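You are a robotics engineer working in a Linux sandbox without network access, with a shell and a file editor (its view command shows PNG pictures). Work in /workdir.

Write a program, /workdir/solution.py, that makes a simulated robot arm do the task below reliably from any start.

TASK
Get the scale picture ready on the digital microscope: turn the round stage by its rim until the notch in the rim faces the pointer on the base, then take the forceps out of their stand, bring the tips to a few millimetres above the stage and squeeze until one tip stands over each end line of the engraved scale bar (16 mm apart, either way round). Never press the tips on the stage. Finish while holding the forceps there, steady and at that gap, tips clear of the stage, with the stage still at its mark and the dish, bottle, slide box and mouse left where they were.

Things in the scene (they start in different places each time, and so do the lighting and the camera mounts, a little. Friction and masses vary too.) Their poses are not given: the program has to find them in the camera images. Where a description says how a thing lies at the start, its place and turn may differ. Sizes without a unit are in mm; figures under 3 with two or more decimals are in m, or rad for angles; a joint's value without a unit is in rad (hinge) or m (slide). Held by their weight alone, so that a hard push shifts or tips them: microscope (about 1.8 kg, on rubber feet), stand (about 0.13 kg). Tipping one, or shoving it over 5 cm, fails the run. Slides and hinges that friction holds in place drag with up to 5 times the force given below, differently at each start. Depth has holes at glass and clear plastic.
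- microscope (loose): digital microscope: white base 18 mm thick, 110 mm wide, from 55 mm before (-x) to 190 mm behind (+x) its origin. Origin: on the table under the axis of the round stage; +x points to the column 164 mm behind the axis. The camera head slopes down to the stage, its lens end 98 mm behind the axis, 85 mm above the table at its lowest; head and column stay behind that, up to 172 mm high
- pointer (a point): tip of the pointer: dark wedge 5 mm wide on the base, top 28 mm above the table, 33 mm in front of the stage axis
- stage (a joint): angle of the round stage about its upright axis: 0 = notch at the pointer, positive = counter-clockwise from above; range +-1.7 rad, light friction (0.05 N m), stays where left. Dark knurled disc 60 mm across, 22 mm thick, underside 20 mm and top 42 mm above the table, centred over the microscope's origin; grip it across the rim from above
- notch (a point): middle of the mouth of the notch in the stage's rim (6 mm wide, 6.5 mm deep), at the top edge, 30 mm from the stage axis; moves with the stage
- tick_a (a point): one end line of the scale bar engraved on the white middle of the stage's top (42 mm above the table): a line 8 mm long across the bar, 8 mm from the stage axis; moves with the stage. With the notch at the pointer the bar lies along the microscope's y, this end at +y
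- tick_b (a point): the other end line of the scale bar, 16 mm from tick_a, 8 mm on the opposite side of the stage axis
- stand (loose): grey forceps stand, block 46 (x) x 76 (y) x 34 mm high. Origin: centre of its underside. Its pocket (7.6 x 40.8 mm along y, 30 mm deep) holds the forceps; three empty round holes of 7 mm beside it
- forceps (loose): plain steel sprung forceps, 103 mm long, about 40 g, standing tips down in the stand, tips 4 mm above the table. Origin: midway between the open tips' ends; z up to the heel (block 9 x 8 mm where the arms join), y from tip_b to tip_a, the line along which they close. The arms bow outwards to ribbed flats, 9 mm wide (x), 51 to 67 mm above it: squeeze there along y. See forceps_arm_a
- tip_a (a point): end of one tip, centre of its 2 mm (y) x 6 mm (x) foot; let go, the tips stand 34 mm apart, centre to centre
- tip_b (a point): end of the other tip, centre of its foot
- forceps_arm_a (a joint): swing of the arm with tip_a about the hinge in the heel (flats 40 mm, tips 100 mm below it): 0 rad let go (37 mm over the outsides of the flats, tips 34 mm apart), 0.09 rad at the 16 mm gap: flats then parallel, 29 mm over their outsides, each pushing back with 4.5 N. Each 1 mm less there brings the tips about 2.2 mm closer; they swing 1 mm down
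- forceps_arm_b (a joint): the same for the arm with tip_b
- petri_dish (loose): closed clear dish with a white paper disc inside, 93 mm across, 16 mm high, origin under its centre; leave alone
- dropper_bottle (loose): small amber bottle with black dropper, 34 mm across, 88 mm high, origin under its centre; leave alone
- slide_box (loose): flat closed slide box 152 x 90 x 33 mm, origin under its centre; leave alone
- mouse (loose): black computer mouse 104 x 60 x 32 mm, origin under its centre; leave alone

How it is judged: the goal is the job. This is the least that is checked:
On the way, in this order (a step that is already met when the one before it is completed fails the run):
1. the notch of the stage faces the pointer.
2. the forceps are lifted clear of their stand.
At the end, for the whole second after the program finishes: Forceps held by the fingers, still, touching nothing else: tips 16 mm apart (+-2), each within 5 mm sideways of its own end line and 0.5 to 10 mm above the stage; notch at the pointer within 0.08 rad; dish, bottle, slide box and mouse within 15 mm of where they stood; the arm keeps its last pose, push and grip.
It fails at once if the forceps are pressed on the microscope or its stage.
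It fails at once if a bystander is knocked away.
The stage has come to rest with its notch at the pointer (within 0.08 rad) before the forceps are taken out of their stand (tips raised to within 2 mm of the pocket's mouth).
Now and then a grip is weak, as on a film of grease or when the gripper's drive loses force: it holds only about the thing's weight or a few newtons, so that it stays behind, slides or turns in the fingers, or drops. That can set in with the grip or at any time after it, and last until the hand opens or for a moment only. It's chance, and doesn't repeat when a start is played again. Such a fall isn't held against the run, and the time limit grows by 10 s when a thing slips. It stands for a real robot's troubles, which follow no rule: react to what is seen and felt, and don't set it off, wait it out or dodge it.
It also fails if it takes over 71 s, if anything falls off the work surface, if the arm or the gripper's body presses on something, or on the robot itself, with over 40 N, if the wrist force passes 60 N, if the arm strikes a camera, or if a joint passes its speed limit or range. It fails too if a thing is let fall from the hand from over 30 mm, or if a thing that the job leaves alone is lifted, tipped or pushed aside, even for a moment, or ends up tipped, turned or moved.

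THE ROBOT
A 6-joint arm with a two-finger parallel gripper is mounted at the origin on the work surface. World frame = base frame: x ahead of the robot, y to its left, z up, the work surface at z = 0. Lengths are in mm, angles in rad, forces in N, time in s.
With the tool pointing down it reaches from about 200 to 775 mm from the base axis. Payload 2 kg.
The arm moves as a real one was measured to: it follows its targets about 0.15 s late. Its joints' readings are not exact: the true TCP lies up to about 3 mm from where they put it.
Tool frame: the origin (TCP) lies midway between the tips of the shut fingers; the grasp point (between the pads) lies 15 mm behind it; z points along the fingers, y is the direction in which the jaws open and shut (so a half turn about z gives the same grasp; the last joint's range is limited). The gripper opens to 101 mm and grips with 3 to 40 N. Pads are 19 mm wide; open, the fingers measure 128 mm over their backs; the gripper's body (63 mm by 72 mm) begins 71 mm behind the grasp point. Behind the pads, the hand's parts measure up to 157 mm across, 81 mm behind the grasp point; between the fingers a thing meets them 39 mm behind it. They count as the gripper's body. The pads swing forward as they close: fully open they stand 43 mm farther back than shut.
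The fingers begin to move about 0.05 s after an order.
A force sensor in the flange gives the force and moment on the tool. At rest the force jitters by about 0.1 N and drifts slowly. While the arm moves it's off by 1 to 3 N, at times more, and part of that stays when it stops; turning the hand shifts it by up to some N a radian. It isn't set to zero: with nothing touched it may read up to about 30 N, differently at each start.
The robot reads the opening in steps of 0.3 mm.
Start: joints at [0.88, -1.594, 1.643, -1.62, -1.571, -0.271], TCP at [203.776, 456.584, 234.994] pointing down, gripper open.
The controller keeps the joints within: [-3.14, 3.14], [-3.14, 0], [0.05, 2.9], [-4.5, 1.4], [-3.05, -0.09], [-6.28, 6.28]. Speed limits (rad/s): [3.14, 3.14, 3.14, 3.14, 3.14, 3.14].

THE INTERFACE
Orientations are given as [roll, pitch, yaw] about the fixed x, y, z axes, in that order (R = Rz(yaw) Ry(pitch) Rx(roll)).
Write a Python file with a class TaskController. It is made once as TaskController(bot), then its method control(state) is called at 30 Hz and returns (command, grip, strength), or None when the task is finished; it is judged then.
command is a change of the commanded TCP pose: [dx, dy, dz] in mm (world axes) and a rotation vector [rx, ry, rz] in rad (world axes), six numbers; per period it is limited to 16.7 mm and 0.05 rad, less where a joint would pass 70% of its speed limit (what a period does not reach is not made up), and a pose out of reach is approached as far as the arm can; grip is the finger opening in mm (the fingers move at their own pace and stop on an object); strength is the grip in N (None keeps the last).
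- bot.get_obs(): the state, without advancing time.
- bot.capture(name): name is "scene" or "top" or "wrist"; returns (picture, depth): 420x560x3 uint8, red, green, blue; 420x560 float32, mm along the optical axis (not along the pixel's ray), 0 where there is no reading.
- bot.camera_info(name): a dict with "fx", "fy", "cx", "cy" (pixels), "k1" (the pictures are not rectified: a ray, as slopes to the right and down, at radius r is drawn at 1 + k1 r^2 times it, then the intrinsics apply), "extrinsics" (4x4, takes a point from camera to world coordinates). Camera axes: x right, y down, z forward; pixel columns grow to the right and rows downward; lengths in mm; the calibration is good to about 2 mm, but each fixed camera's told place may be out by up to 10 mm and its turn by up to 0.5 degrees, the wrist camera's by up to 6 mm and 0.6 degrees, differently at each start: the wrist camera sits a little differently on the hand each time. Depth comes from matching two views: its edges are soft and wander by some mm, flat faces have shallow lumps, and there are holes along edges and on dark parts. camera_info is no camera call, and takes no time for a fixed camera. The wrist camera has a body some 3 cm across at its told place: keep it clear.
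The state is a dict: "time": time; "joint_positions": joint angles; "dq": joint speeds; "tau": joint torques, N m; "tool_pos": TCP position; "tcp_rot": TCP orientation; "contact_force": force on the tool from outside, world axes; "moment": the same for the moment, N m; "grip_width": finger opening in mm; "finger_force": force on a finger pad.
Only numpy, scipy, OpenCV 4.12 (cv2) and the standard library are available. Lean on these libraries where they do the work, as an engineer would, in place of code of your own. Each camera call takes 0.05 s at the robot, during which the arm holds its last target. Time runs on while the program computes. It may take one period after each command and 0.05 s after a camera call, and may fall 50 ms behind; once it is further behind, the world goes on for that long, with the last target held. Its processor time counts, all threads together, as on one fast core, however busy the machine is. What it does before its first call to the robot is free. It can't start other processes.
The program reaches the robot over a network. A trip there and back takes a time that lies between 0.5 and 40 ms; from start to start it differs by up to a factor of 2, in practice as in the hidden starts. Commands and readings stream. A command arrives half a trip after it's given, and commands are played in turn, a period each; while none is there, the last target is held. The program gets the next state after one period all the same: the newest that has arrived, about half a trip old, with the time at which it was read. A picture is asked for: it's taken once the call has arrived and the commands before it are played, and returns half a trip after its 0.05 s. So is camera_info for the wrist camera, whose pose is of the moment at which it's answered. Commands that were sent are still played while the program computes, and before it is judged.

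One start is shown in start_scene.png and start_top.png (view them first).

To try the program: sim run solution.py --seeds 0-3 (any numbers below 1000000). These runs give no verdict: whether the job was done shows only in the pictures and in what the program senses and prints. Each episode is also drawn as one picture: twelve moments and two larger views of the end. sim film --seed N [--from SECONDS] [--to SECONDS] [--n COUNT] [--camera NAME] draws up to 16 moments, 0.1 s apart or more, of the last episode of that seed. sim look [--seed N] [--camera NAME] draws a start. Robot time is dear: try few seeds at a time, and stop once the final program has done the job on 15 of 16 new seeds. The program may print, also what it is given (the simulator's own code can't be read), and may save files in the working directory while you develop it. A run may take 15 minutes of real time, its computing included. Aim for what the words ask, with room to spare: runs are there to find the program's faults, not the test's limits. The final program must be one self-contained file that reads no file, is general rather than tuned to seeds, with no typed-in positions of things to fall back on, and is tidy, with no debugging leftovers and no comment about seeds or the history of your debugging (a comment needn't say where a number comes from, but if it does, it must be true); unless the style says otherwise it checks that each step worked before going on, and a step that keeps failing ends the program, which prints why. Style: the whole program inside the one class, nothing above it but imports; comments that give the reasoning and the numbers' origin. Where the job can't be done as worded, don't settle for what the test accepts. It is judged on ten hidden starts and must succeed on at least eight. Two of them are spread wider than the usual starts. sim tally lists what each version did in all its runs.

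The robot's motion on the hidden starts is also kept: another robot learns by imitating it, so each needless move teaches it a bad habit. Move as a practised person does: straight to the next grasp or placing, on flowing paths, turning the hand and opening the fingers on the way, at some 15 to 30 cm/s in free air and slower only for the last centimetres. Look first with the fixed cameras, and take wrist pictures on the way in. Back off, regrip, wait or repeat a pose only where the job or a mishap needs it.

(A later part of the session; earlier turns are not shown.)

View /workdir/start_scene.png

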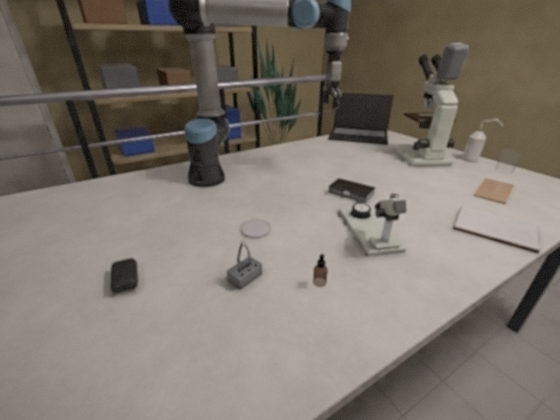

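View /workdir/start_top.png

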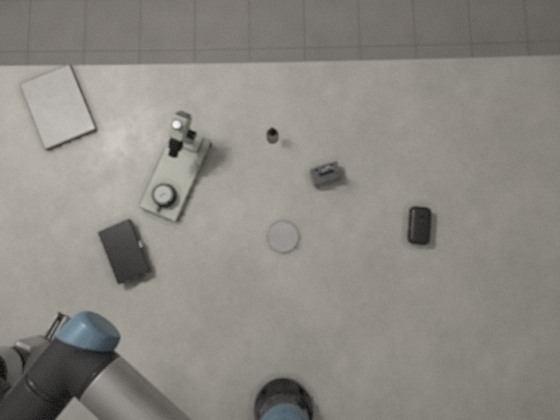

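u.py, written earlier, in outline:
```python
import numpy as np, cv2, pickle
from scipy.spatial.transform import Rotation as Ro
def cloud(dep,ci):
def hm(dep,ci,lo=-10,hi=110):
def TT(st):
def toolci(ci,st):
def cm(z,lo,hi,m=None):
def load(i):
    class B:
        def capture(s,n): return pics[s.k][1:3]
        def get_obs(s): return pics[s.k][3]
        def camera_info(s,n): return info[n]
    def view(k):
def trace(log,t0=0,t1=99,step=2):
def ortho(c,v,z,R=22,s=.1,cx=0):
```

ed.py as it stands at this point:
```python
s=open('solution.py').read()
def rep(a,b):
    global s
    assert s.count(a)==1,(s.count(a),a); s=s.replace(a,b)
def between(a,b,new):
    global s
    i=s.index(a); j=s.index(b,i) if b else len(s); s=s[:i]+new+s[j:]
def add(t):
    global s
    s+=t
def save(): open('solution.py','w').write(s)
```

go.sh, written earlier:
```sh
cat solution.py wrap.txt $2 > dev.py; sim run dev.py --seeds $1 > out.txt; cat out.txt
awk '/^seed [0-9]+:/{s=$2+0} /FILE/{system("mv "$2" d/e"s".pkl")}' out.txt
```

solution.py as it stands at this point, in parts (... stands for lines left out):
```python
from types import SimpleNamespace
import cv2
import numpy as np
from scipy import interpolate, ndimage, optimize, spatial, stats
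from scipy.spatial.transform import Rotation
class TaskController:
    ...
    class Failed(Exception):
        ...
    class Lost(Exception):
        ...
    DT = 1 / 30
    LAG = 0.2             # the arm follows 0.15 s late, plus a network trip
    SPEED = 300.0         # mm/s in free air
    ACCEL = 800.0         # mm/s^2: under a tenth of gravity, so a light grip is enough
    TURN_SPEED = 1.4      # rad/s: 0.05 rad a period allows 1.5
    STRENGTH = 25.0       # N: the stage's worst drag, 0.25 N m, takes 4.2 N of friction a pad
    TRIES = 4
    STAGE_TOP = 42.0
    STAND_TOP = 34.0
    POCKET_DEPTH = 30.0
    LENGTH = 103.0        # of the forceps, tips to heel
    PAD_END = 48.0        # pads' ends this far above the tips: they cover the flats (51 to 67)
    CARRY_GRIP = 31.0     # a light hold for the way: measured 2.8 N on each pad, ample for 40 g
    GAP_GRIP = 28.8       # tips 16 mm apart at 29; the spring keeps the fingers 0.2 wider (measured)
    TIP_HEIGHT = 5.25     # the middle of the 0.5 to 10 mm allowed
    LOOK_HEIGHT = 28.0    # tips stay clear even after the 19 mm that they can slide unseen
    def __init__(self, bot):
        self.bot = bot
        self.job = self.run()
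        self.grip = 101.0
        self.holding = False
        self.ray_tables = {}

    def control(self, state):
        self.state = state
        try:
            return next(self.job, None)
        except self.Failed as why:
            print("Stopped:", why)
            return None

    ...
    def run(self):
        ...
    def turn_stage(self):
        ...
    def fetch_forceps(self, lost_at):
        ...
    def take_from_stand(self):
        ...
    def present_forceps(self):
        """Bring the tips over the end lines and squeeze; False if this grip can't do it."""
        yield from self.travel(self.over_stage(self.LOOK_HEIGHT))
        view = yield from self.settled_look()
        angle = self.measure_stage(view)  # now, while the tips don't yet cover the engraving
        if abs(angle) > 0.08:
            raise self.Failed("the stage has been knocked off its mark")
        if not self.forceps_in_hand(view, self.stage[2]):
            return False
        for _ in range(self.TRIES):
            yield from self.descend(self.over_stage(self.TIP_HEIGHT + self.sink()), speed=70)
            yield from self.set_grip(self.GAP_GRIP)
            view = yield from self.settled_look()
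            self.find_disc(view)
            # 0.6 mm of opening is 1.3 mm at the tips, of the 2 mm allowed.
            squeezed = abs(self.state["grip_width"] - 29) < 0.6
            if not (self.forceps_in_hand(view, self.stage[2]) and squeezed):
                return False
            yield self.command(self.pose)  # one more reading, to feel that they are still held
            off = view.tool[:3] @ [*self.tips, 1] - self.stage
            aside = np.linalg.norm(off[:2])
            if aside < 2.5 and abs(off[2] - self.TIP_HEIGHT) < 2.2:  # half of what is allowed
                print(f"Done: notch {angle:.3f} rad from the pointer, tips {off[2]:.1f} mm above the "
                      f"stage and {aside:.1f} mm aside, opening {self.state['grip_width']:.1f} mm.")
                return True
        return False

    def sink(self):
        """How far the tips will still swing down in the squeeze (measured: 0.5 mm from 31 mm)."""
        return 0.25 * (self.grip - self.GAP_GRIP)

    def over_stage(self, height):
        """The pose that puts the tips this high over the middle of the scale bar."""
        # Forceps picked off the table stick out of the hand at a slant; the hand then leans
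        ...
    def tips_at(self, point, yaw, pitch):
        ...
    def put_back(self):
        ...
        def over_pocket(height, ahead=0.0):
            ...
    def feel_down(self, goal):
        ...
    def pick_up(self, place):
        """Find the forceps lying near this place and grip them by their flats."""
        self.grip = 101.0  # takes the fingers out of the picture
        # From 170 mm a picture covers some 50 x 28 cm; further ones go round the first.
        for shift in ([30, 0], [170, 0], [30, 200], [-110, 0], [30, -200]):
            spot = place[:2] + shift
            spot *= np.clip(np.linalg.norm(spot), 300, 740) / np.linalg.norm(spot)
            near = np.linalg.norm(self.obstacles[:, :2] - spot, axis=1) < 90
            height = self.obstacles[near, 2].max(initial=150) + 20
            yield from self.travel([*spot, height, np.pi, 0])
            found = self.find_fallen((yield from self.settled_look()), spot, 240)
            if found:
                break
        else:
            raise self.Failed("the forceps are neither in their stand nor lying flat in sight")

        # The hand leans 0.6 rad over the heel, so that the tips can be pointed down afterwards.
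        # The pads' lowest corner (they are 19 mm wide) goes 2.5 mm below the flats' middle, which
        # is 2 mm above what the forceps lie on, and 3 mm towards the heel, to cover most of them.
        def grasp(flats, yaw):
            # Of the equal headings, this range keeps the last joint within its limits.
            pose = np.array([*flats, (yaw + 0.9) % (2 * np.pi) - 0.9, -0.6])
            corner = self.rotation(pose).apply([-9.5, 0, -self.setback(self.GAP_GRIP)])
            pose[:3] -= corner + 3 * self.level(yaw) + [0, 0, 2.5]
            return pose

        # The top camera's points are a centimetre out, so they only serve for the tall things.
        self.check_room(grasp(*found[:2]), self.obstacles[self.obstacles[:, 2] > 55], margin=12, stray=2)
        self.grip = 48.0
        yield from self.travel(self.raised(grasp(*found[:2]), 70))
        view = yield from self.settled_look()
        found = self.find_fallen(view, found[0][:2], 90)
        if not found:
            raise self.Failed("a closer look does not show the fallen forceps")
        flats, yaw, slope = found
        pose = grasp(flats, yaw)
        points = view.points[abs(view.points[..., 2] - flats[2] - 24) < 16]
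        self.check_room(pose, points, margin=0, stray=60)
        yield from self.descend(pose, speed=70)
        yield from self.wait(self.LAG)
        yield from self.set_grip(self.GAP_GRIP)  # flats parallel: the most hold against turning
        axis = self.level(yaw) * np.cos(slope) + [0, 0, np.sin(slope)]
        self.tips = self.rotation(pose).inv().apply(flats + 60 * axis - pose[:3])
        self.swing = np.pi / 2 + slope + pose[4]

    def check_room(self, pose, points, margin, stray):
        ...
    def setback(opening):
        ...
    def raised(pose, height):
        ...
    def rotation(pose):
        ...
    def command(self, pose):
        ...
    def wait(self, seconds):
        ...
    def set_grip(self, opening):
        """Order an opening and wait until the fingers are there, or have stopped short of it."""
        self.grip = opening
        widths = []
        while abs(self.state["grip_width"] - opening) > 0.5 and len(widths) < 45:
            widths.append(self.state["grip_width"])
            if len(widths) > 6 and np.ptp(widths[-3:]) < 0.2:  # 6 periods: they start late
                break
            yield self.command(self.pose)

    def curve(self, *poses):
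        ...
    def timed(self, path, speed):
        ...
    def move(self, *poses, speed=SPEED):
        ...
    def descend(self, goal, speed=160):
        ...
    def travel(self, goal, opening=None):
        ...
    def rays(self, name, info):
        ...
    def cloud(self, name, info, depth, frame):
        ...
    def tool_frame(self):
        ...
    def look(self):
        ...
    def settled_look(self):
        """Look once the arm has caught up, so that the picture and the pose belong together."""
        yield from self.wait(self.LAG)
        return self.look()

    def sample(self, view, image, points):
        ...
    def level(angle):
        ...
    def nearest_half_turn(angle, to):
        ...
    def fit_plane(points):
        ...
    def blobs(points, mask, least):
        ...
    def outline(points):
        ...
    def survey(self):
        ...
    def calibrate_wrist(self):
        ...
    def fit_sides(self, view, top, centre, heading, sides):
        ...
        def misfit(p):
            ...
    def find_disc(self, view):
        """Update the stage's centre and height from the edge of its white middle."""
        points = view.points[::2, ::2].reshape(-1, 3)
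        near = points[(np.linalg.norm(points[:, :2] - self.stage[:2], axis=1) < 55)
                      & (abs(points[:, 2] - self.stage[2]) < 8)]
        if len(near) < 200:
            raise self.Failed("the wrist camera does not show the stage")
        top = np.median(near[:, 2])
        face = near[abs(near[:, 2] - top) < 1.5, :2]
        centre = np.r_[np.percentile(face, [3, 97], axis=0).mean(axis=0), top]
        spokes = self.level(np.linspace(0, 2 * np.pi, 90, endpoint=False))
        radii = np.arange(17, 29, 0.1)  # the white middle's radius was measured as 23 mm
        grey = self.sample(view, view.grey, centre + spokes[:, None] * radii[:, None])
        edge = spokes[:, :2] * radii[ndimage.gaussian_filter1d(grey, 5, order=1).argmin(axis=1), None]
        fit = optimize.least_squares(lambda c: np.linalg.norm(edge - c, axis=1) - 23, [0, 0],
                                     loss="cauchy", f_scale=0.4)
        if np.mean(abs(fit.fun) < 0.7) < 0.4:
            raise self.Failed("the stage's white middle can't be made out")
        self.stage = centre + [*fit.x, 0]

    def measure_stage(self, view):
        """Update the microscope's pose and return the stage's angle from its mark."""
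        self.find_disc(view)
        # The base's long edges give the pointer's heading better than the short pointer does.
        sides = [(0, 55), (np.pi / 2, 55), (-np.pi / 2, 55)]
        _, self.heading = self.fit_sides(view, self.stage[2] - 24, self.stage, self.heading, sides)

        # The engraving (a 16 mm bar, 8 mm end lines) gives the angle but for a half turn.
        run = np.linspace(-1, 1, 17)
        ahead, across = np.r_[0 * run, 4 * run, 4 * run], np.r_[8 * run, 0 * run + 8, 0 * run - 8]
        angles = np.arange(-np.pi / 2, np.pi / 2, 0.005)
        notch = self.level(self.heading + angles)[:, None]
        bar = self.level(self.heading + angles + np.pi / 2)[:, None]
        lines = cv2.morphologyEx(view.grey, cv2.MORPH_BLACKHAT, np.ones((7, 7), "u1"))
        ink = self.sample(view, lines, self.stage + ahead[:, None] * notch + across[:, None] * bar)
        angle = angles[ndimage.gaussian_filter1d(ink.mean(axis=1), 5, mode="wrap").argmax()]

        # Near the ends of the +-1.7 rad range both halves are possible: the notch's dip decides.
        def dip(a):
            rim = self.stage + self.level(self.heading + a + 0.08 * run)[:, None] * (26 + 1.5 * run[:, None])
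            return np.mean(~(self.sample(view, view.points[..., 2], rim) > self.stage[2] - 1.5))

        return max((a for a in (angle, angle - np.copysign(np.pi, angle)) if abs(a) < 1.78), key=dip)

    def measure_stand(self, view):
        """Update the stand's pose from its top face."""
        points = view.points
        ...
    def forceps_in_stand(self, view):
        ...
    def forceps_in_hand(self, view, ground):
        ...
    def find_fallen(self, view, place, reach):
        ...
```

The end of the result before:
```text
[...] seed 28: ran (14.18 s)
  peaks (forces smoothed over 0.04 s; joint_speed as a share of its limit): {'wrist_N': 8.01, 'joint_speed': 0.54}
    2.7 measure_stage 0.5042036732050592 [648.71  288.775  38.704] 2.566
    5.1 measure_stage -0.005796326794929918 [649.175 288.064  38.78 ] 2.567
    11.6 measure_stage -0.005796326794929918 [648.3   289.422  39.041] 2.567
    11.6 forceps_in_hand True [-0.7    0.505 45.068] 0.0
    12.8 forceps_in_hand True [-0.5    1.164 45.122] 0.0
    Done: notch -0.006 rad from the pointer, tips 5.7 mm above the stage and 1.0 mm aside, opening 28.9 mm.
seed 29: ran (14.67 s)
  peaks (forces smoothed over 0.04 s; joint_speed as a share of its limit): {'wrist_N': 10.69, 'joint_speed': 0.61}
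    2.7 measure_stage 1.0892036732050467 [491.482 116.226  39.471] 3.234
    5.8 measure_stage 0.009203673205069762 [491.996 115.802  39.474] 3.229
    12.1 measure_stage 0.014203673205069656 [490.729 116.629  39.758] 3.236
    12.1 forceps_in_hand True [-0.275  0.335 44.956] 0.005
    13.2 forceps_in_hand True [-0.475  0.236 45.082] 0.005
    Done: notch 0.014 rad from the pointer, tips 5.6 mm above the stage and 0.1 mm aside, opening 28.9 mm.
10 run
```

```bash
cd /workdir; python3 -c "
from u import *
z=lambda a:cv2.resize(a[130:310,190:370],None,fx=2.4,fy=2.4,interpolation=cv2.INTER_CUBIC)
r=[]
for i,k in ((23,-1),(21,3),(21,-2),(20,-2)):
    c,view,log,pics=load(i);v=view(k);r.append(np.vstack([z(pics[k][1][...,::-1]),z(cm(np.nan_to_num(v.points[...,2]),25,50,pics[k][2]==0))]))
    P=v.points[::2,::2].reshape(-1,3);n=P[(np.linalg.norm(P[:,:2]-c.stage[:2],axis=1)<55)&(abs(P[:,2]-c.stage[2])<8)];t=np.median(n[:,2]);n=n[abs(n[:,2]-t)<1.5];print(t,np.percentile(n,[3,97],axis=0).mean(0),c.stage)
cv2.imwrite('a.png',np.hstack(r))
trace(load(23)[2],3.5,7,3)
"
```

View /workdir/a.png

```text
39.66065 [574.817 189.304  39.649] [575.922 188.393  39.911]
39.683067 [448.35  244.307  39.674] [448.867 244.149  39.971]
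40.05283 [447.438 244.143  40.052] [448.867 244.149  39.971]
38.780685 [ 548.446 -291.127   38.808] [ 548.731 -291.248   38.941]
3.56 [576.5 187.7  44.6] [ -0.6   0.7 -20.6] [3.4 0. ] F [-8.4  1.7  1.2] Mz -0.64 g 80.0 79.9 0.00
3.66 [576.1 188.2  33.5] [ -0.2   0.2 -15.4] [3.4 0. ] F [-7.5  1.2  0.3] Mz -0.62 g 80.0 79.9 0.00
3.76 [575.9 188.3  24.2] [ 0.   0.1 -7.9] [3.4 0. ] F [-7.9  1.8 -0.1] Mz -0.62 g 80.0 79.9 0.00
3.86 [575.8 188.3  18.9] [ 0.1  0.1 -2.7] [3.4 0. ] F [-7.8  1.2 -0. ] Mz -0.62 g 50.0 79.9 0.00
3.96 [575.8 188.3  16.9] [ 0.1  0.1 -0.7] [3.4 0. ] F [-7.4  1.6 -0.1] Mz -0.62 g 50.0 77.1 0.00
4.06 [575.9 188.4  16.3] [ 0.   0.  -0.1] [3.4 0. ] F [-7.4  1.8  0.2] Mz -0.61 g 50.0 64.4 0.00
4.16 [575.9 188.6  16.6] [-0.  -0.2 -0.4] [3.4 0. ] F [-11.8   2.2   7.9] Mz -0.64 g 50.0 59.1 23.79
4.26 [576.  188.6  16.7] [-0.  -0.2 -0.5] [3.39 0.  ] F [-12.    2.6   7.9] Mz -0.64 g 50.0 59.1 23.78
4.36 [575.9 188.6  16.6] [ 0.  -0.2 -0.4] [3.37 0.  ] F [-12.    2.3   8.1] Mz -0.53 g 50.0 59.1 23.78
4.46 [575.9 188.6  16.6] [ 0.  -0.2 -0.4] [3.3 0. ] F [-12.    2.1   7.8] Mz -0.52 g 50.0 59.1 23.77
4.56 [575.9 188.6  16.6] [ 0.  -0.2 -0.4] [3.18 0.  ] F [-11.8   2.3   7.9] Mz -0.53 g 50.0 59.1 23.78
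4.66 [575.9 188.6  16.6] [ 0.  -0.2 -0.4] [3.05 0.  ] F [-11.7   2.4   7.5] Mz -0.55 g 50.0 59.1 23.79
4.76 [576.  188.5  16.6] [-0.  -0.1 -0.4] [2.91 0.  ] F [-11.5   2.2   8.5] Mz -0.58 g 50.0 59.1 23.80
4.86 [575.9 188.5  16.6] [-0.  -0.1 -0.4] [2.78 0.  ] F [-10.9   3.    7.7] Mz -0.60 g 50.0 59.1 23.82
4.96 [576.  188.4  16.6] [-0.1 -0.  -0.4] [2.68 0.  ] F [-10.3   2.5   8.5] Mz -0.62 g 50.0 59.1 23.85
5.06 [575.9 188.4  16.6] [ 0.   0.  -0.4] [2.63 0.  ] F [-10.    3.    9.1] Mz -0.60 g 50.0 59.1 23.88
5.16 [575.9 188.3  16.6] [ 0.   0.1 -0.4] [2.61 0.  ] F [-9.9  2.2  8.6] Mz -0.61 g 50.0 59.1 23.90
5.26 [575.9 188.4  16.6] [ 0.   0.  -0.4] [2.61 0.  ] F [-9.8  2.5  8.4] Mz -0.63 g 50.0 59.1 23.92
5.36 [575.9 188.3  16.6] [ 0.1  0.1 -0.4] [2.61 0.  ] F [-9.6  2.6  8.8] Mz -0.63 g 50.0 59.1 23.92
5.46 [575.9 188.3  16.6] [ 0.   0.  -0.4] [2.61 0.  ] F [-9.6  2.4  8.3] Mz -0.62 g 50.0 59.1 23.92
```

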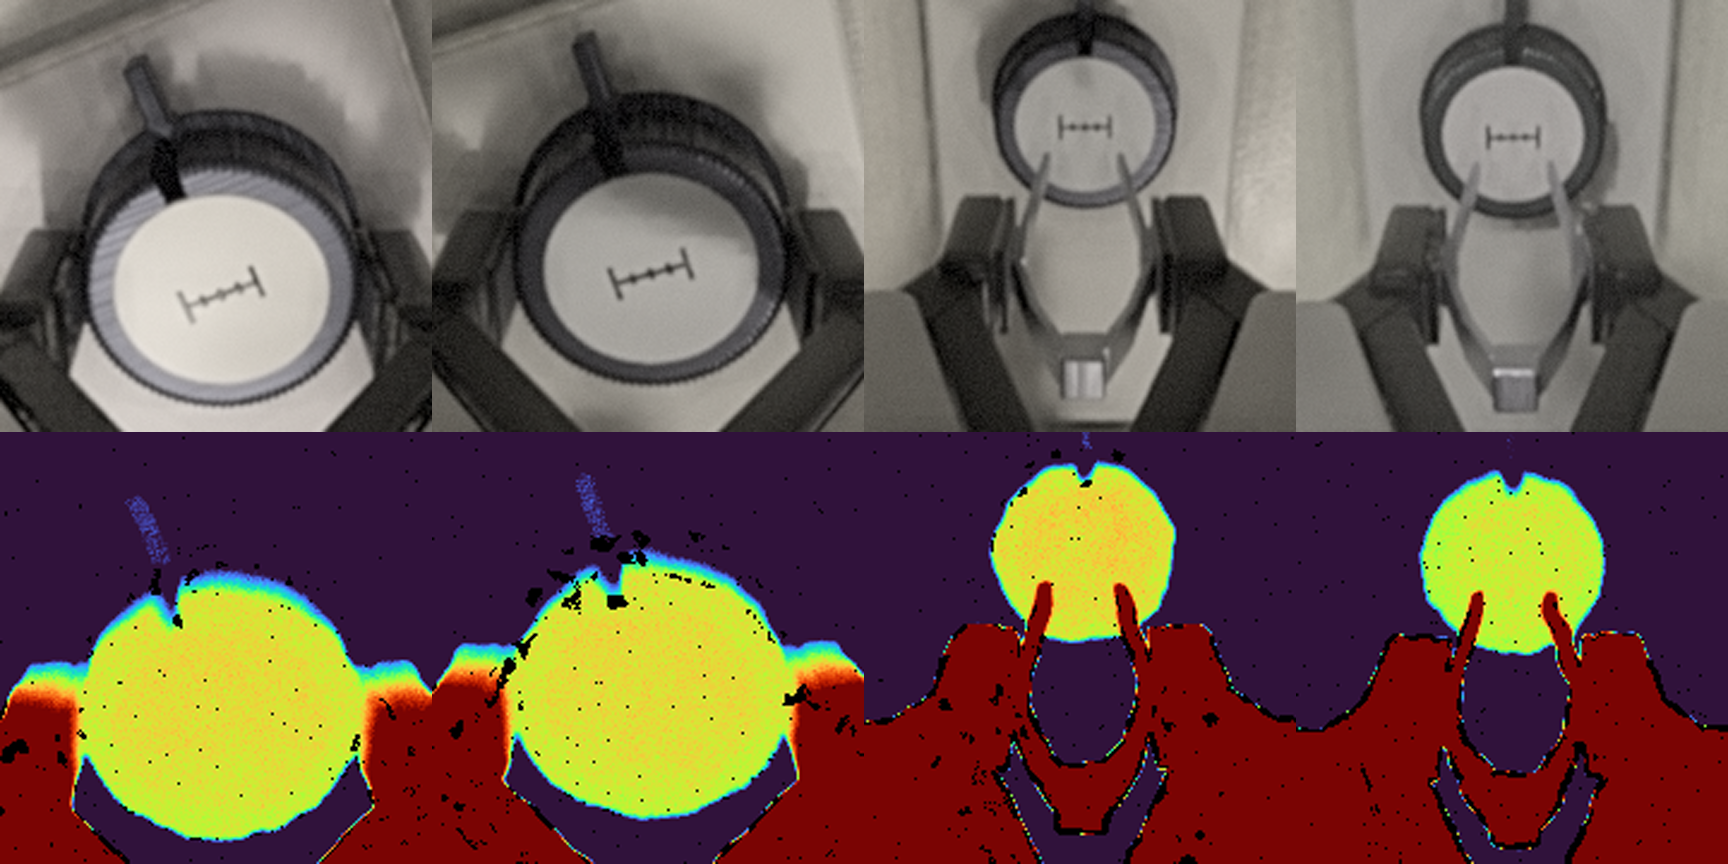

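```bash
cd /workdir; python3 - <<'E'
from ed import *
rep("        radii = np.arange(17, 29, 0.1)  # the white middle's radius was measured as 23 mm\n","""        # The white middle's radius was measured as 23 mm. The search stays short of the rim's
        # outer edge, which is the stronger one when the rim glares.
        radii = np.arange(20, 26, 0.1)
""")
between("        if np.mean(abs(fit.fun) < 0.7)","    def measure_stage",'''        # If glare washes that edge out, the centre from depth has to do (measured within 2 mm).
        sharp = np.mean(abs(fit.fun) < 0.7) > 0.5
        self.stage = centre + [*fit.x, 0] if sharp else centre

''')
between("        angles = np.arange(-np.pi / 2","        # Near the ends of",'''        lines = cv2.morphologyEx(view.grey, cv2.MORPH_BLACKHAT, np.ones((7, 7), "u1"))
        lines = cv2.GaussianBlur(lines, None, 1)

        def ink(angle, dx=0.0, dy=0.0):
            notch, bar = self.level(self.heading + angle + np.array([0, np.pi / 2]))
            figure = self.stage + [dx, dy, 0] + np.outer(ahead, notch) + np.outer(across, bar)
            return self.sample(view, lines, figure).mean()

        guess = [max(np.arange(-np.pi / 2, np.pi / 2, 0.05), key=ink), 0, 0]
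        simplex = guess + np.vstack([np.zeros(3), np.diag([0.04, 0.5, 0.5])])
        angle = optimize.minimize(lambda p: -ink(*p), guess, method="Nelder-Mead",
                                  options={"initial_simplex": simplex, "xatol": 0.003, "fatol": 0.01}).x[0]

''')
save()
E
cat > t6.py <<'E'
from u import *
import glob,time
for i in sorted(int(f[3:-4]) for f in glob.glob('d/e*.pkl')):
    c,view,log,pics=load(i);o=[]
    for k in (2,3)+((-2,) if len(pics)>6 and i!=8 else ()):
        v=view(k);t=time.process_time();o.append(c.measure_stage(v));t=time.process_time()-t
    turned=pics[3][3]['tcp_rot'][2]-c.heading
    print(i,np.array(o),round(t,3))
E
python3 t6.py
```

```text
0 [ 0.471  0.012 -0.009] 0.02
1 [ 1.04   0.003 -0.025] 0.019
2 [ 0.951  0.007 -0.002] 0.021
3 [ 0.892  0.002 -0.005] 0.016
4 [ 1.044 -0.004 -0.008] 0.018
5 [ 1.177  0.013 -0.003] 0.02
6 [ 1.178  0.014 -0.003] 0.018
7 [0.777 0.01  0.001] 0.02
8 [0.582 0.005] 0.024
9 [ 1.073 -0.01  -0.009] 0.02
10 [ 1.017  0.004 -0.012] 0.017
11 [0.659 0.008 0.001] 0.019
20 [ 0.495  0.011 -0.001] 0.023
21 [0.614 0.004 0.015] 0.02
22 [ 0.689  0.007 -0.008] 0.018
23 [0.78  0.004] 0.025
24 [ 0.477 -0.005 -0.015] 0.018
25 [ 1.03   0.004 -0.015] 0.017
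26 [ 0.83  -0.003 -0.006] 0.018
27 [ 1.115  0.013 -0.004] 0.017
28 [ 0.508 -0.006  0.009] 0.018
29 [1.096 0.012 0.006] 0.018
```

```bash
cd /workdir; python3 - <<'E'
from ed import *
rep("len(widths) > 6 and np.ptp(widths[-3:]) < 0.2:  # 6 periods: they start late","len(widths) > 9 and np.ptp(widths[-3:]) < 0.2:  # not sooner: they start late")
rep('''        return self.look()
''','''        view = self.look()
        # A command that was cut short is not made up, so go on from where the arm really is.
        _, pitch, yaw = Rotation.from_matrix(view.tool[:3, :3]).as_euler("xyz")
        actual = np.r_[view.tool[:3, 3], self.nearest_half_turn(yaw, self.pose[3]), pitch]
        if np.any(abs(actual - self.pose) > [2, 2, 2, 0.02, 0.02]):
            self.pose = actual
        return view
''')
rep('''            if not (self.forceps_in_hand(view''','''            before = self.tips
            if not (self.forceps_in_hand(view''')
rep('''            if aside < 2.5 and abs(off[2] - self.TIP_HEIGHT) < 2.2:  # half of what is allowed
''','''            steady = abs(np.linalg.norm(self.tips) - np.linalg.norm(before)) < 1.2  # not creeping out
            if steady and aside < 2.5 and abs(off[2] - self.TIP_HEIGHT) < 2.3:  # half of what is allowed
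''')
between("        self.grip = 101.0\n        self.holding","    def control",'''        self.state = None
        self.pose = None                        # as commanded
        self.grip = 101.0
        self.holding = False                    # whether the forceps should be in the fingers
        self.tips = self.swing = None           # their tips' midpoint and slant in the tool frame
        self.stage = self.heading = None        # middle of the stage's top; heading to the pointer
        self.stand = self.stand_heading = None  # middle of the stand's top; heading across the pocket
        self.obstacles = None                   # points on everything that stands on the table
        self.lens = self.mount = None           # the wrist camera's intrinsics and pose on the tool
        self.ray_tables = {}

''')
rep('''        """How far the tips will still swing down in the squeeze (measured: 0.5 mm from 31 mm)."""
        return 0.25 * (self.grip - self.GAP_GRIP)

''','')
rep("    def sink(self):\n","");rep(" + self.sink()","")
save()
E
cat > inj_stay.txt <<'E'
_T=TaskController
class TaskController(_T):
    k=0;j=0
    def control(s,st):
        r=super().control(st)
        if s.grip==50 and s.j==0: s.j=1
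        if s.grip==72 and s.j==1: s.j=2
        if r and s.j==1: r=(r[0],62,3.0)
        if s.holding and s.k==0 and st['tool_pos'][2]>50: s.k=1
        if s.k==1 and not s.holding: s.k=2
        if r and s.k==1: r=(r[0],40,r[2])
        return r
E
bash go.sh 23 inj_stay.txt; sed -n 1,290p solution.py; wc -l solution.py
```

```text
seed 23: ran (28.39 s)
  peaks (forces smoothed over 0.04 s; joint_speed as a share of its limit): {'wrist_N': 8.56, 'joint_speed': 0.56}
  printed:
    2.7 measure_stage 0.780673014690005 [576.036 188.58   40.066] 3.003
    5.4 measure_stage 0.7860001081405301 [575.828 188.737  39.812] 3.0
    The stage is still 0.79 rad from its mark.
    8.3 measure_stage -0.0025053520502028434 [575.779 188.71   39.853] 3.0
    8.5 take_from_stand 
    11.0 measure_stand  [ 450.249 -242.672   31.851] 2.667
    11.0 forceps_in_stand [ 450.182 -243.019]
    14.8 measure_stage 0.01287343944755076 [575.121 189.185  40.471] 3.0
    14.8 forceps_in_hand False [ 0.    0.   44.35] 0.0
    The grip on the forceps is not sound: standing them up for a new one.
    14.8 put_back 
    17.2 measure_stand  [ 449.526 -242.795   31.679] 2.668
    17.2 forceps_in_hand False [  1.642   0.    106.352] -0.025
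    21.4 take_from_stand 
    22.0 measure_stand  [ 450.376 -242.938   31.925] 2.655
    22.0 forceps_in_stand [ 452.264 -234.266]
    25.7 measure_stage -0.0017858877782209845 [575.147 189.249  40.56 ] 3.001
    25.7 forceps_in_hand True [-4.014 -0.155 45.134] -0.06
    27.0 forceps_in_hand True [-3.388 -1.09  45.171] -0.055
    Done: notch -0.002 rad from the pointer, tips 5.3 mm above the stage and 1.2 mm aside, opening 29.2 mm.
    FILE d/r_354663.pkl w 29.234 ff 7.330918428287987
seed 23 drawn, picture: /workdir/pics/film_68_23.png
1 run
from types import SimpleNamespace

import cv2
import numpy as np
from scipy import interpolate, ndimage, optimize, spatial, stats
from scipy.spatial.transform import Rotation


class TaskController:
    """Turns the microscope's stage to its mark, then holds the forceps over the scale bar.

    The job is a generator that yields one command a period. A pose is (x, y, z, yaw, pitch) in
    mm and rad: the jaws always close along a level line, and pitch 0 points the tool down.
    The wrist camera (on the tool's +x side) is kept towards the robot, where it sees the notch
    and the pointer and stays far from the microscope's head.
    Sizes come from the task's description, unless a comment says that they were measured.
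    """

    class Failed(Exception):
        """A step did not work and can't be mended; the text says why."""

    class Lost(Exception):
        """The forceps have left the fingers."""

    DT = 1 / 30
    LAG = 0.2             # the arm follows 0.15 s late, plus a network trip
    SPEED = 300.0         # mm/s in free air
    ACCEL = 800.0         # mm/s^2: under a tenth of gravity, so a light grip is enough
    TURN_SPEED = 1.4      # rad/s: 0.05 rad a period allows 1.5
    STRENGTH = 25.0       # N: the stage's worst drag, 0.25 N m, takes 4.2 N of friction a pad
    TRIES = 4

    STAGE_TOP = 42.0
    STAND_TOP = 34.0
    POCKET_DEPTH = 30.0
    LENGTH = 103.0        # of the forceps, tips to heel
    PAD_END = 48.0        # pads' ends this far above the tips: they cover the flats (51 to 67)
    CARRY_GRIP = 31.0     # a light hold for the way: measured 2.8 N on each pad, ample for 40 g
    GAP_GRIP = 28.8       # tips 16 mm apart at 29; the spring keeps the fingers 0.2 wider (measured)
    TIP_HEIGHT = 5.25     # the middle of the 0.5 to 10 mm allowed
    LOOK_HEIGHT = 28.0    # tips stay clear even after the 19 mm that they can slide unseen

    def __init__(self, bot):
        self.bot = bot
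        self.job = self.run()
        self.state = None
        self.pose = None                        # as commanded
        self.grip = 101.0
        self.holding = False                    # whether the forceps should be in the fingers
        self.tips = self.swing = None           # their tips' midpoint and slant in the tool frame
        self.stage = self.heading = None        # middle of the stage's top; heading to the pointer
        self.stand = self.stand_heading = None  # middle of the stand's top; heading across the pocket
        self.obstacles = None                   # points on everything that stands on the table
        self.lens = self.mount = None           # the wrist camera's intrinsics and pose on the tool
        self.ray_tables = {}

    def control(self, state):
        self.state = state
        try:
            return next(self.job, None)
        except self.Failed as why:
            print("Stopped:", why)
            return None

    # ------------------------------------------------------------------ the job

    def run(self):
        self.pose = np.r_[self.state["tool_pos"], self.state["tcp_rot"][2], 0.0]
        self.survey()
        self.calibrate_wrist()
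        yield from self.turn_stage()
        lost_at = None
        for _ in range(self.TRIES):
            try:
                yield from self.fetch_forceps(lost_at)
                lost_at = None
                if (yield from self.present_forceps()):
                    return
                print("The grip on the forceps is not sound: standing them up for a new one.")
                yield from self.put_back()
            except self.Lost:
                print("The forceps slipped out of the fingers.")
                self.holding = False
                lost_at = np.array(self.state["tool_pos"])
        raise self.Failed("no grip on the forceps has held")

    def turn_stage(self):
        """Turn the notch to the pointer and let go; a picture after each turn shows any slip."""
        self.grip = 80.0
        yield from self.travel([*self.stage[:2], self.STAGE_TOP + 15, self.heading, 0])
        angle = self.measure_stage((yield from self.settled_look()))
        for _ in range(self.TRIES):
            # The pads take the top 12 mm of the rim, which keeps them above the pointer. Half the
            # turn lies on each side of the pointer's heading, so they stay off the notch too.
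            z = self.stage[2] - 12 - self.setback(60)
            grasp = np.array([*self.stage[:2], z, self.heading + angle / 2, 0])
            yield from self.descend(grasp)
            yield from self.set_grip(50.0)
            if abs(self.state["grip_width"] - 60) < 4:
                yield from self.move(grasp - [0, 0, 0, angle, 0])
            angle = self.measure_stage((yield from self.settled_look()))
            yield from self.set_grip(72.0)
            if abs(angle) < 0.03:  # well inside the 0.08 allowed
                return
            print(f"The stage is still {angle:.2f} rad from its mark.")
        raise self.Failed("the stage does not turn to its mark")

    def fetch_forceps(self, lost_at):
        """Close the fingers on the forceps' flats: in the stand, or wherever they fell."""
        at_stand = lost_at is None or np.linalg.norm(lost_at[:2] - self.stand[:2]) < 25
        if not (at_stand and (yield from self.take_from_stand())):
            yield from self.pick_up(self.stand if lost_at is None else lost_at)
        self.holding = True

    def take_from_stand(self):
        """Grip the standing forceps from above; False if they are not in the stand."""
        # At 125 mm the fingers pass over the heel (107 mm) however far off the survey is.
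        yield from self.travel([*self.stand[:2], 125, self.stand_heading, 0], opening=52.0)
        view = yield from self.settled_look()
        self.measure_stand(view)
        flats = self.forceps_in_stand(view)
        if flats is None:
            return False
        hang = self.PAD_END - self.setback(self.CARRY_GRIP)
        yield from self.descend([*flats, self.stand[2] - self.POCKET_DEPTH + hang, self.stand_heading, 0])
        yield from self.set_grip(self.CARRY_GRIP)
        self.tips, self.swing = np.array([0, 0, hang]), 0.0
        # From here on only the stand's block is in the way at this place.
        here = np.linalg.norm(self.obstacles[:, :2] - self.stand[:2], axis=1) < 45
        self.obstacles[here, 2] = self.STAND_TOP
        return True

    def present_forceps(self):
        """Bring the tips over the end lines and squeeze; False if this grip can't do it."""
        yield from self.travel(self.over_stage(self.LOOK_HEIGHT))
        view = yield from self.settled_look()
        angle = self.measure_stage(view)  # now, while the tips don't yet cover the engraving
        if abs(angle) > 0.08:
            raise self.Failed("the stage has been knocked off its mark")
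        if not self.forceps_in_hand(view, self.stage[2]):
            return False
        for _ in range(self.TRIES):
            yield from self.descend(self.over_stage(self.TIP_HEIGHT), speed=70)
            yield from self.set_grip(self.GAP_GRIP)
            view = yield from self.settled_look()
            self.find_disc(view)
            # 0.6 mm of opening is 1.3 mm at the tips, of the 2 mm allowed.
            squeezed = abs(self.state["grip_width"] - 29) < 0.6
            before = self.tips
            if not (self.forceps_in_hand(view, self.stage[2]) and squeezed):
                return False
            yield self.command(self.pose)  # one more reading, to feel that they are still held
            off = view.tool[:3] @ [*self.tips, 1] - self.stage
            aside = np.linalg.norm(off[:2])
            steady = abs(np.linalg.norm(self.tips) - np.linalg.norm(before)) < 1.2  # not creeping out
            if steady and aside < 2.5 and abs(off[2] - self.TIP_HEIGHT) < 2.3:  # half of what is allowed
                print(f"Done: notch {angle:.3f} rad from the pointer, tips {off[2]:.1f} mm above the "
                      f"stage and {aside:.1f} mm aside, opening {self.state['grip_width']:.1f} mm.")
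                return True
        return False

    def over_stage(self, height):
        """The pose that puts the tips this high over the middle of the scale bar."""
        # Forceps picked off the table stick out of the hand at a slant; the hand then leans
        # towards the robot until they are within 0.5 rad of upright.
        return self.tips_at(self.stage + [0, 0, height], self.heading, max(0.0, self.swing - 0.5))

    def tips_at(self, point, yaw, pitch):
        pose = np.array([*point, yaw, pitch])
        pose[:3] -= self.rotation(pose).apply(self.tips)
        return pose

    # ------------------------------------------------------------------ mishaps

    def put_back(self):
        """Stand the forceps in their pocket and let go."""
        def over_pocket(height, ahead=0.0):
            point = self.stand + ahead * self.level(self.stand_heading) + [0, 0, height]
            return self.tips_at(point, self.stand_heading, self.swing)

        yield from self.travel(over_pocket(self.LOOK_HEIGHT))
        view = yield from self.settled_look()
        self.measure_stand(view)
        self.forceps_in_hand(view, self.stand[2])
        # The tips have only 0.8 mm of play each way, so feel for the mouth before going in.
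        for ahead in (0.0, 1.2, -1.2, 2.4, -2.4):
            yield from self.descend(over_pocket(4, ahead), speed=70)
            yield from self.wait(self.LAG)
            if (yield from self.feel_down(over_pocket(-6, ahead))):
                yield from self.move(over_pocket(4 - self.POCKET_DEPTH, ahead), speed=50)
                yield from self.wait(self.LAG)
                self.holding = False
                yield from self.set_grip(52.0)
                return
        raise self.Failed("the forceps do not go back into their pocket")

    def feel_down(self, goal):
        """Creep to the goal; False, and stop, if something pushes back on the way."""
        free = self.state["contact_force"][2]
        for pose in self.timed(self.curve(goal), 10):
            yield self.command(pose)
            if self.state["contact_force"][2] - free > 2:  # above the noise at a creep
                return False
        return True

    def pick_up(self, place):
        """Find the forceps lying near this place and grip them by their flats."""
        self.grip = 101.0  # takes the fingers out of the picture
        # From 170 mm a picture covers some 50 x 28 cm; further ones go round the first.
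        for shift in ([30, 0], [170, 0], [30, 200], [-110, 0], [30, -200]):
            spot = place[:2] + shift
            spot *= np.clip(np.linalg.norm(spot), 300, 740) / np.linalg.norm(spot)
            near = np.linalg.norm(self.obstacles[:, :2] - spot, axis=1) < 90
            height = self.obstacles[near, 2].max(initial=150) + 20
            yield from self.travel([*spot, height, np.pi, 0])
            found = self.find_fallen((yield from self.settled_look()), spot, 240)
            if found:
                break
        else:
            raise self.Failed("the forceps are neither in their stand nor lying flat in sight")

        # The hand leans 0.6 rad over the heel, so that the tips can be pointed down afterwards.
        # The pads' lowest corner (they are 19 mm wide) goes 2.5 mm below the flats' middle, which
        # is 2 mm above what the forceps lie on, and 3 mm towards the heel, to cover most of them.
        def grasp(flats, yaw):
            # Of the equal headings, this range keeps the last joint within its limits.
            pose = np.array([*flats, (yaw + 0.9) % (2 * np.pi) - 0.9, -0.6])
            corner = self.rotation(pose).apply([-9.5, 0, -self.setback(self.GAP_GRIP)])
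            pose[:3] -= corner + 3 * self.level(yaw) + [0, 0, 2.5]
            return pose

        # The top camera's points are a centimetre out, so they only serve for the tall things.
        self.check_room(grasp(*found[:2]), self.obstacles[self.obstacles[:, 2] > 55], margin=12, stray=2)
        self.grip = 48.0
        yield from self.travel(self.raised(grasp(*found[:2]), 70))
        view = yield from self.settled_look()
        found = self.find_fallen(view, found[0][:2], 90)
        if not found:
            raise self.Failed("a closer look does not show the fallen forceps")
        flats, yaw, slope = found
        pose = grasp(flats, yaw)
        points = view.points[abs(view.points[..., 2] - flats[2] - 24) < 16]
        self.check_room(pose, points, margin=0, stray=60)
        yield from self.descend(pose, speed=70)
        yield from self.wait(self.LAG)
        yield from self.set_grip(self.GAP_GRIP)  # flats parallel: the most hold against turning
        axis = self.level(yaw) * np.cos(slope) + [0, 0, np.sin(slope)]
        self.tips = self.rotation(pose).inv().apply(flats + 60 * axis - pose[:3])
        self.swing = np.pi / 2 + slope + pose[4]

    def check_room(self, pose, points, margin, stray):
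        """Stop if more than a few stray points lie where the hand, 48 mm open, would be."""
        x, y, z = self.rotation(pose).inv().apply(points - pose[:3]).T
        back = -z - self.setback(48)
        half_width = np.interp(back, [25, 45], [38, 56])  # pads, then knuckles (measured)
        half_thickness = np.interp(back, [25, 75, 80], [10, 13, 32])
        if np.sum((back > -margin) & (abs(x) < half_thickness + margin) & (abs(y) < half_width + margin)) > stray:
            raise self.Failed("the forceps lie too close to something for the hand")

    # ------------------------------------------------------------------ motion

    @staticmethod
    def setback(opening):
        """How far the pads' ends stand behind the TCP (measured with the wrist camera)."""
        return np.interp(opening, [0, 29, 45, 60, 80, 101], [0, 3.2, 6.8, 11.7, 21.7, 43])

    @staticmethod
    def raised(pose, height):
        return np.add(pose, [0, 0, height, 0, 0])

    @staticmethod
    def rotation(pose):
        return Rotation.from_euler("xyz", [np.pi, pose[4], pose[3]])

    def command(self, pose):
        """One period's command. Held forceps push on the pads, so losing them is felt at once."""
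        if self.holding and self.state["finger_force"] < 0.3 and self.state["grip_width"] < self.grip + 1:
            raise self.Lost
        turn = (self.rotation(pose) * self.rotation(self.pose).inv()).as_rotvec()
        change = np.r_[pose[:3] - self.pose[:3], turn]
        self.pose = pose
        return change, self.grip, self.STRENGTH

    def wait(self, seconds):
        for _ in range(round(seconds / self.DT)):
            yield self.command(self.pose)

    def set_grip(self, opening):
        """Order an opening and wait until the fingers are there, or have stopped short of it."""
        self.grip = opening
699 solution.py
```

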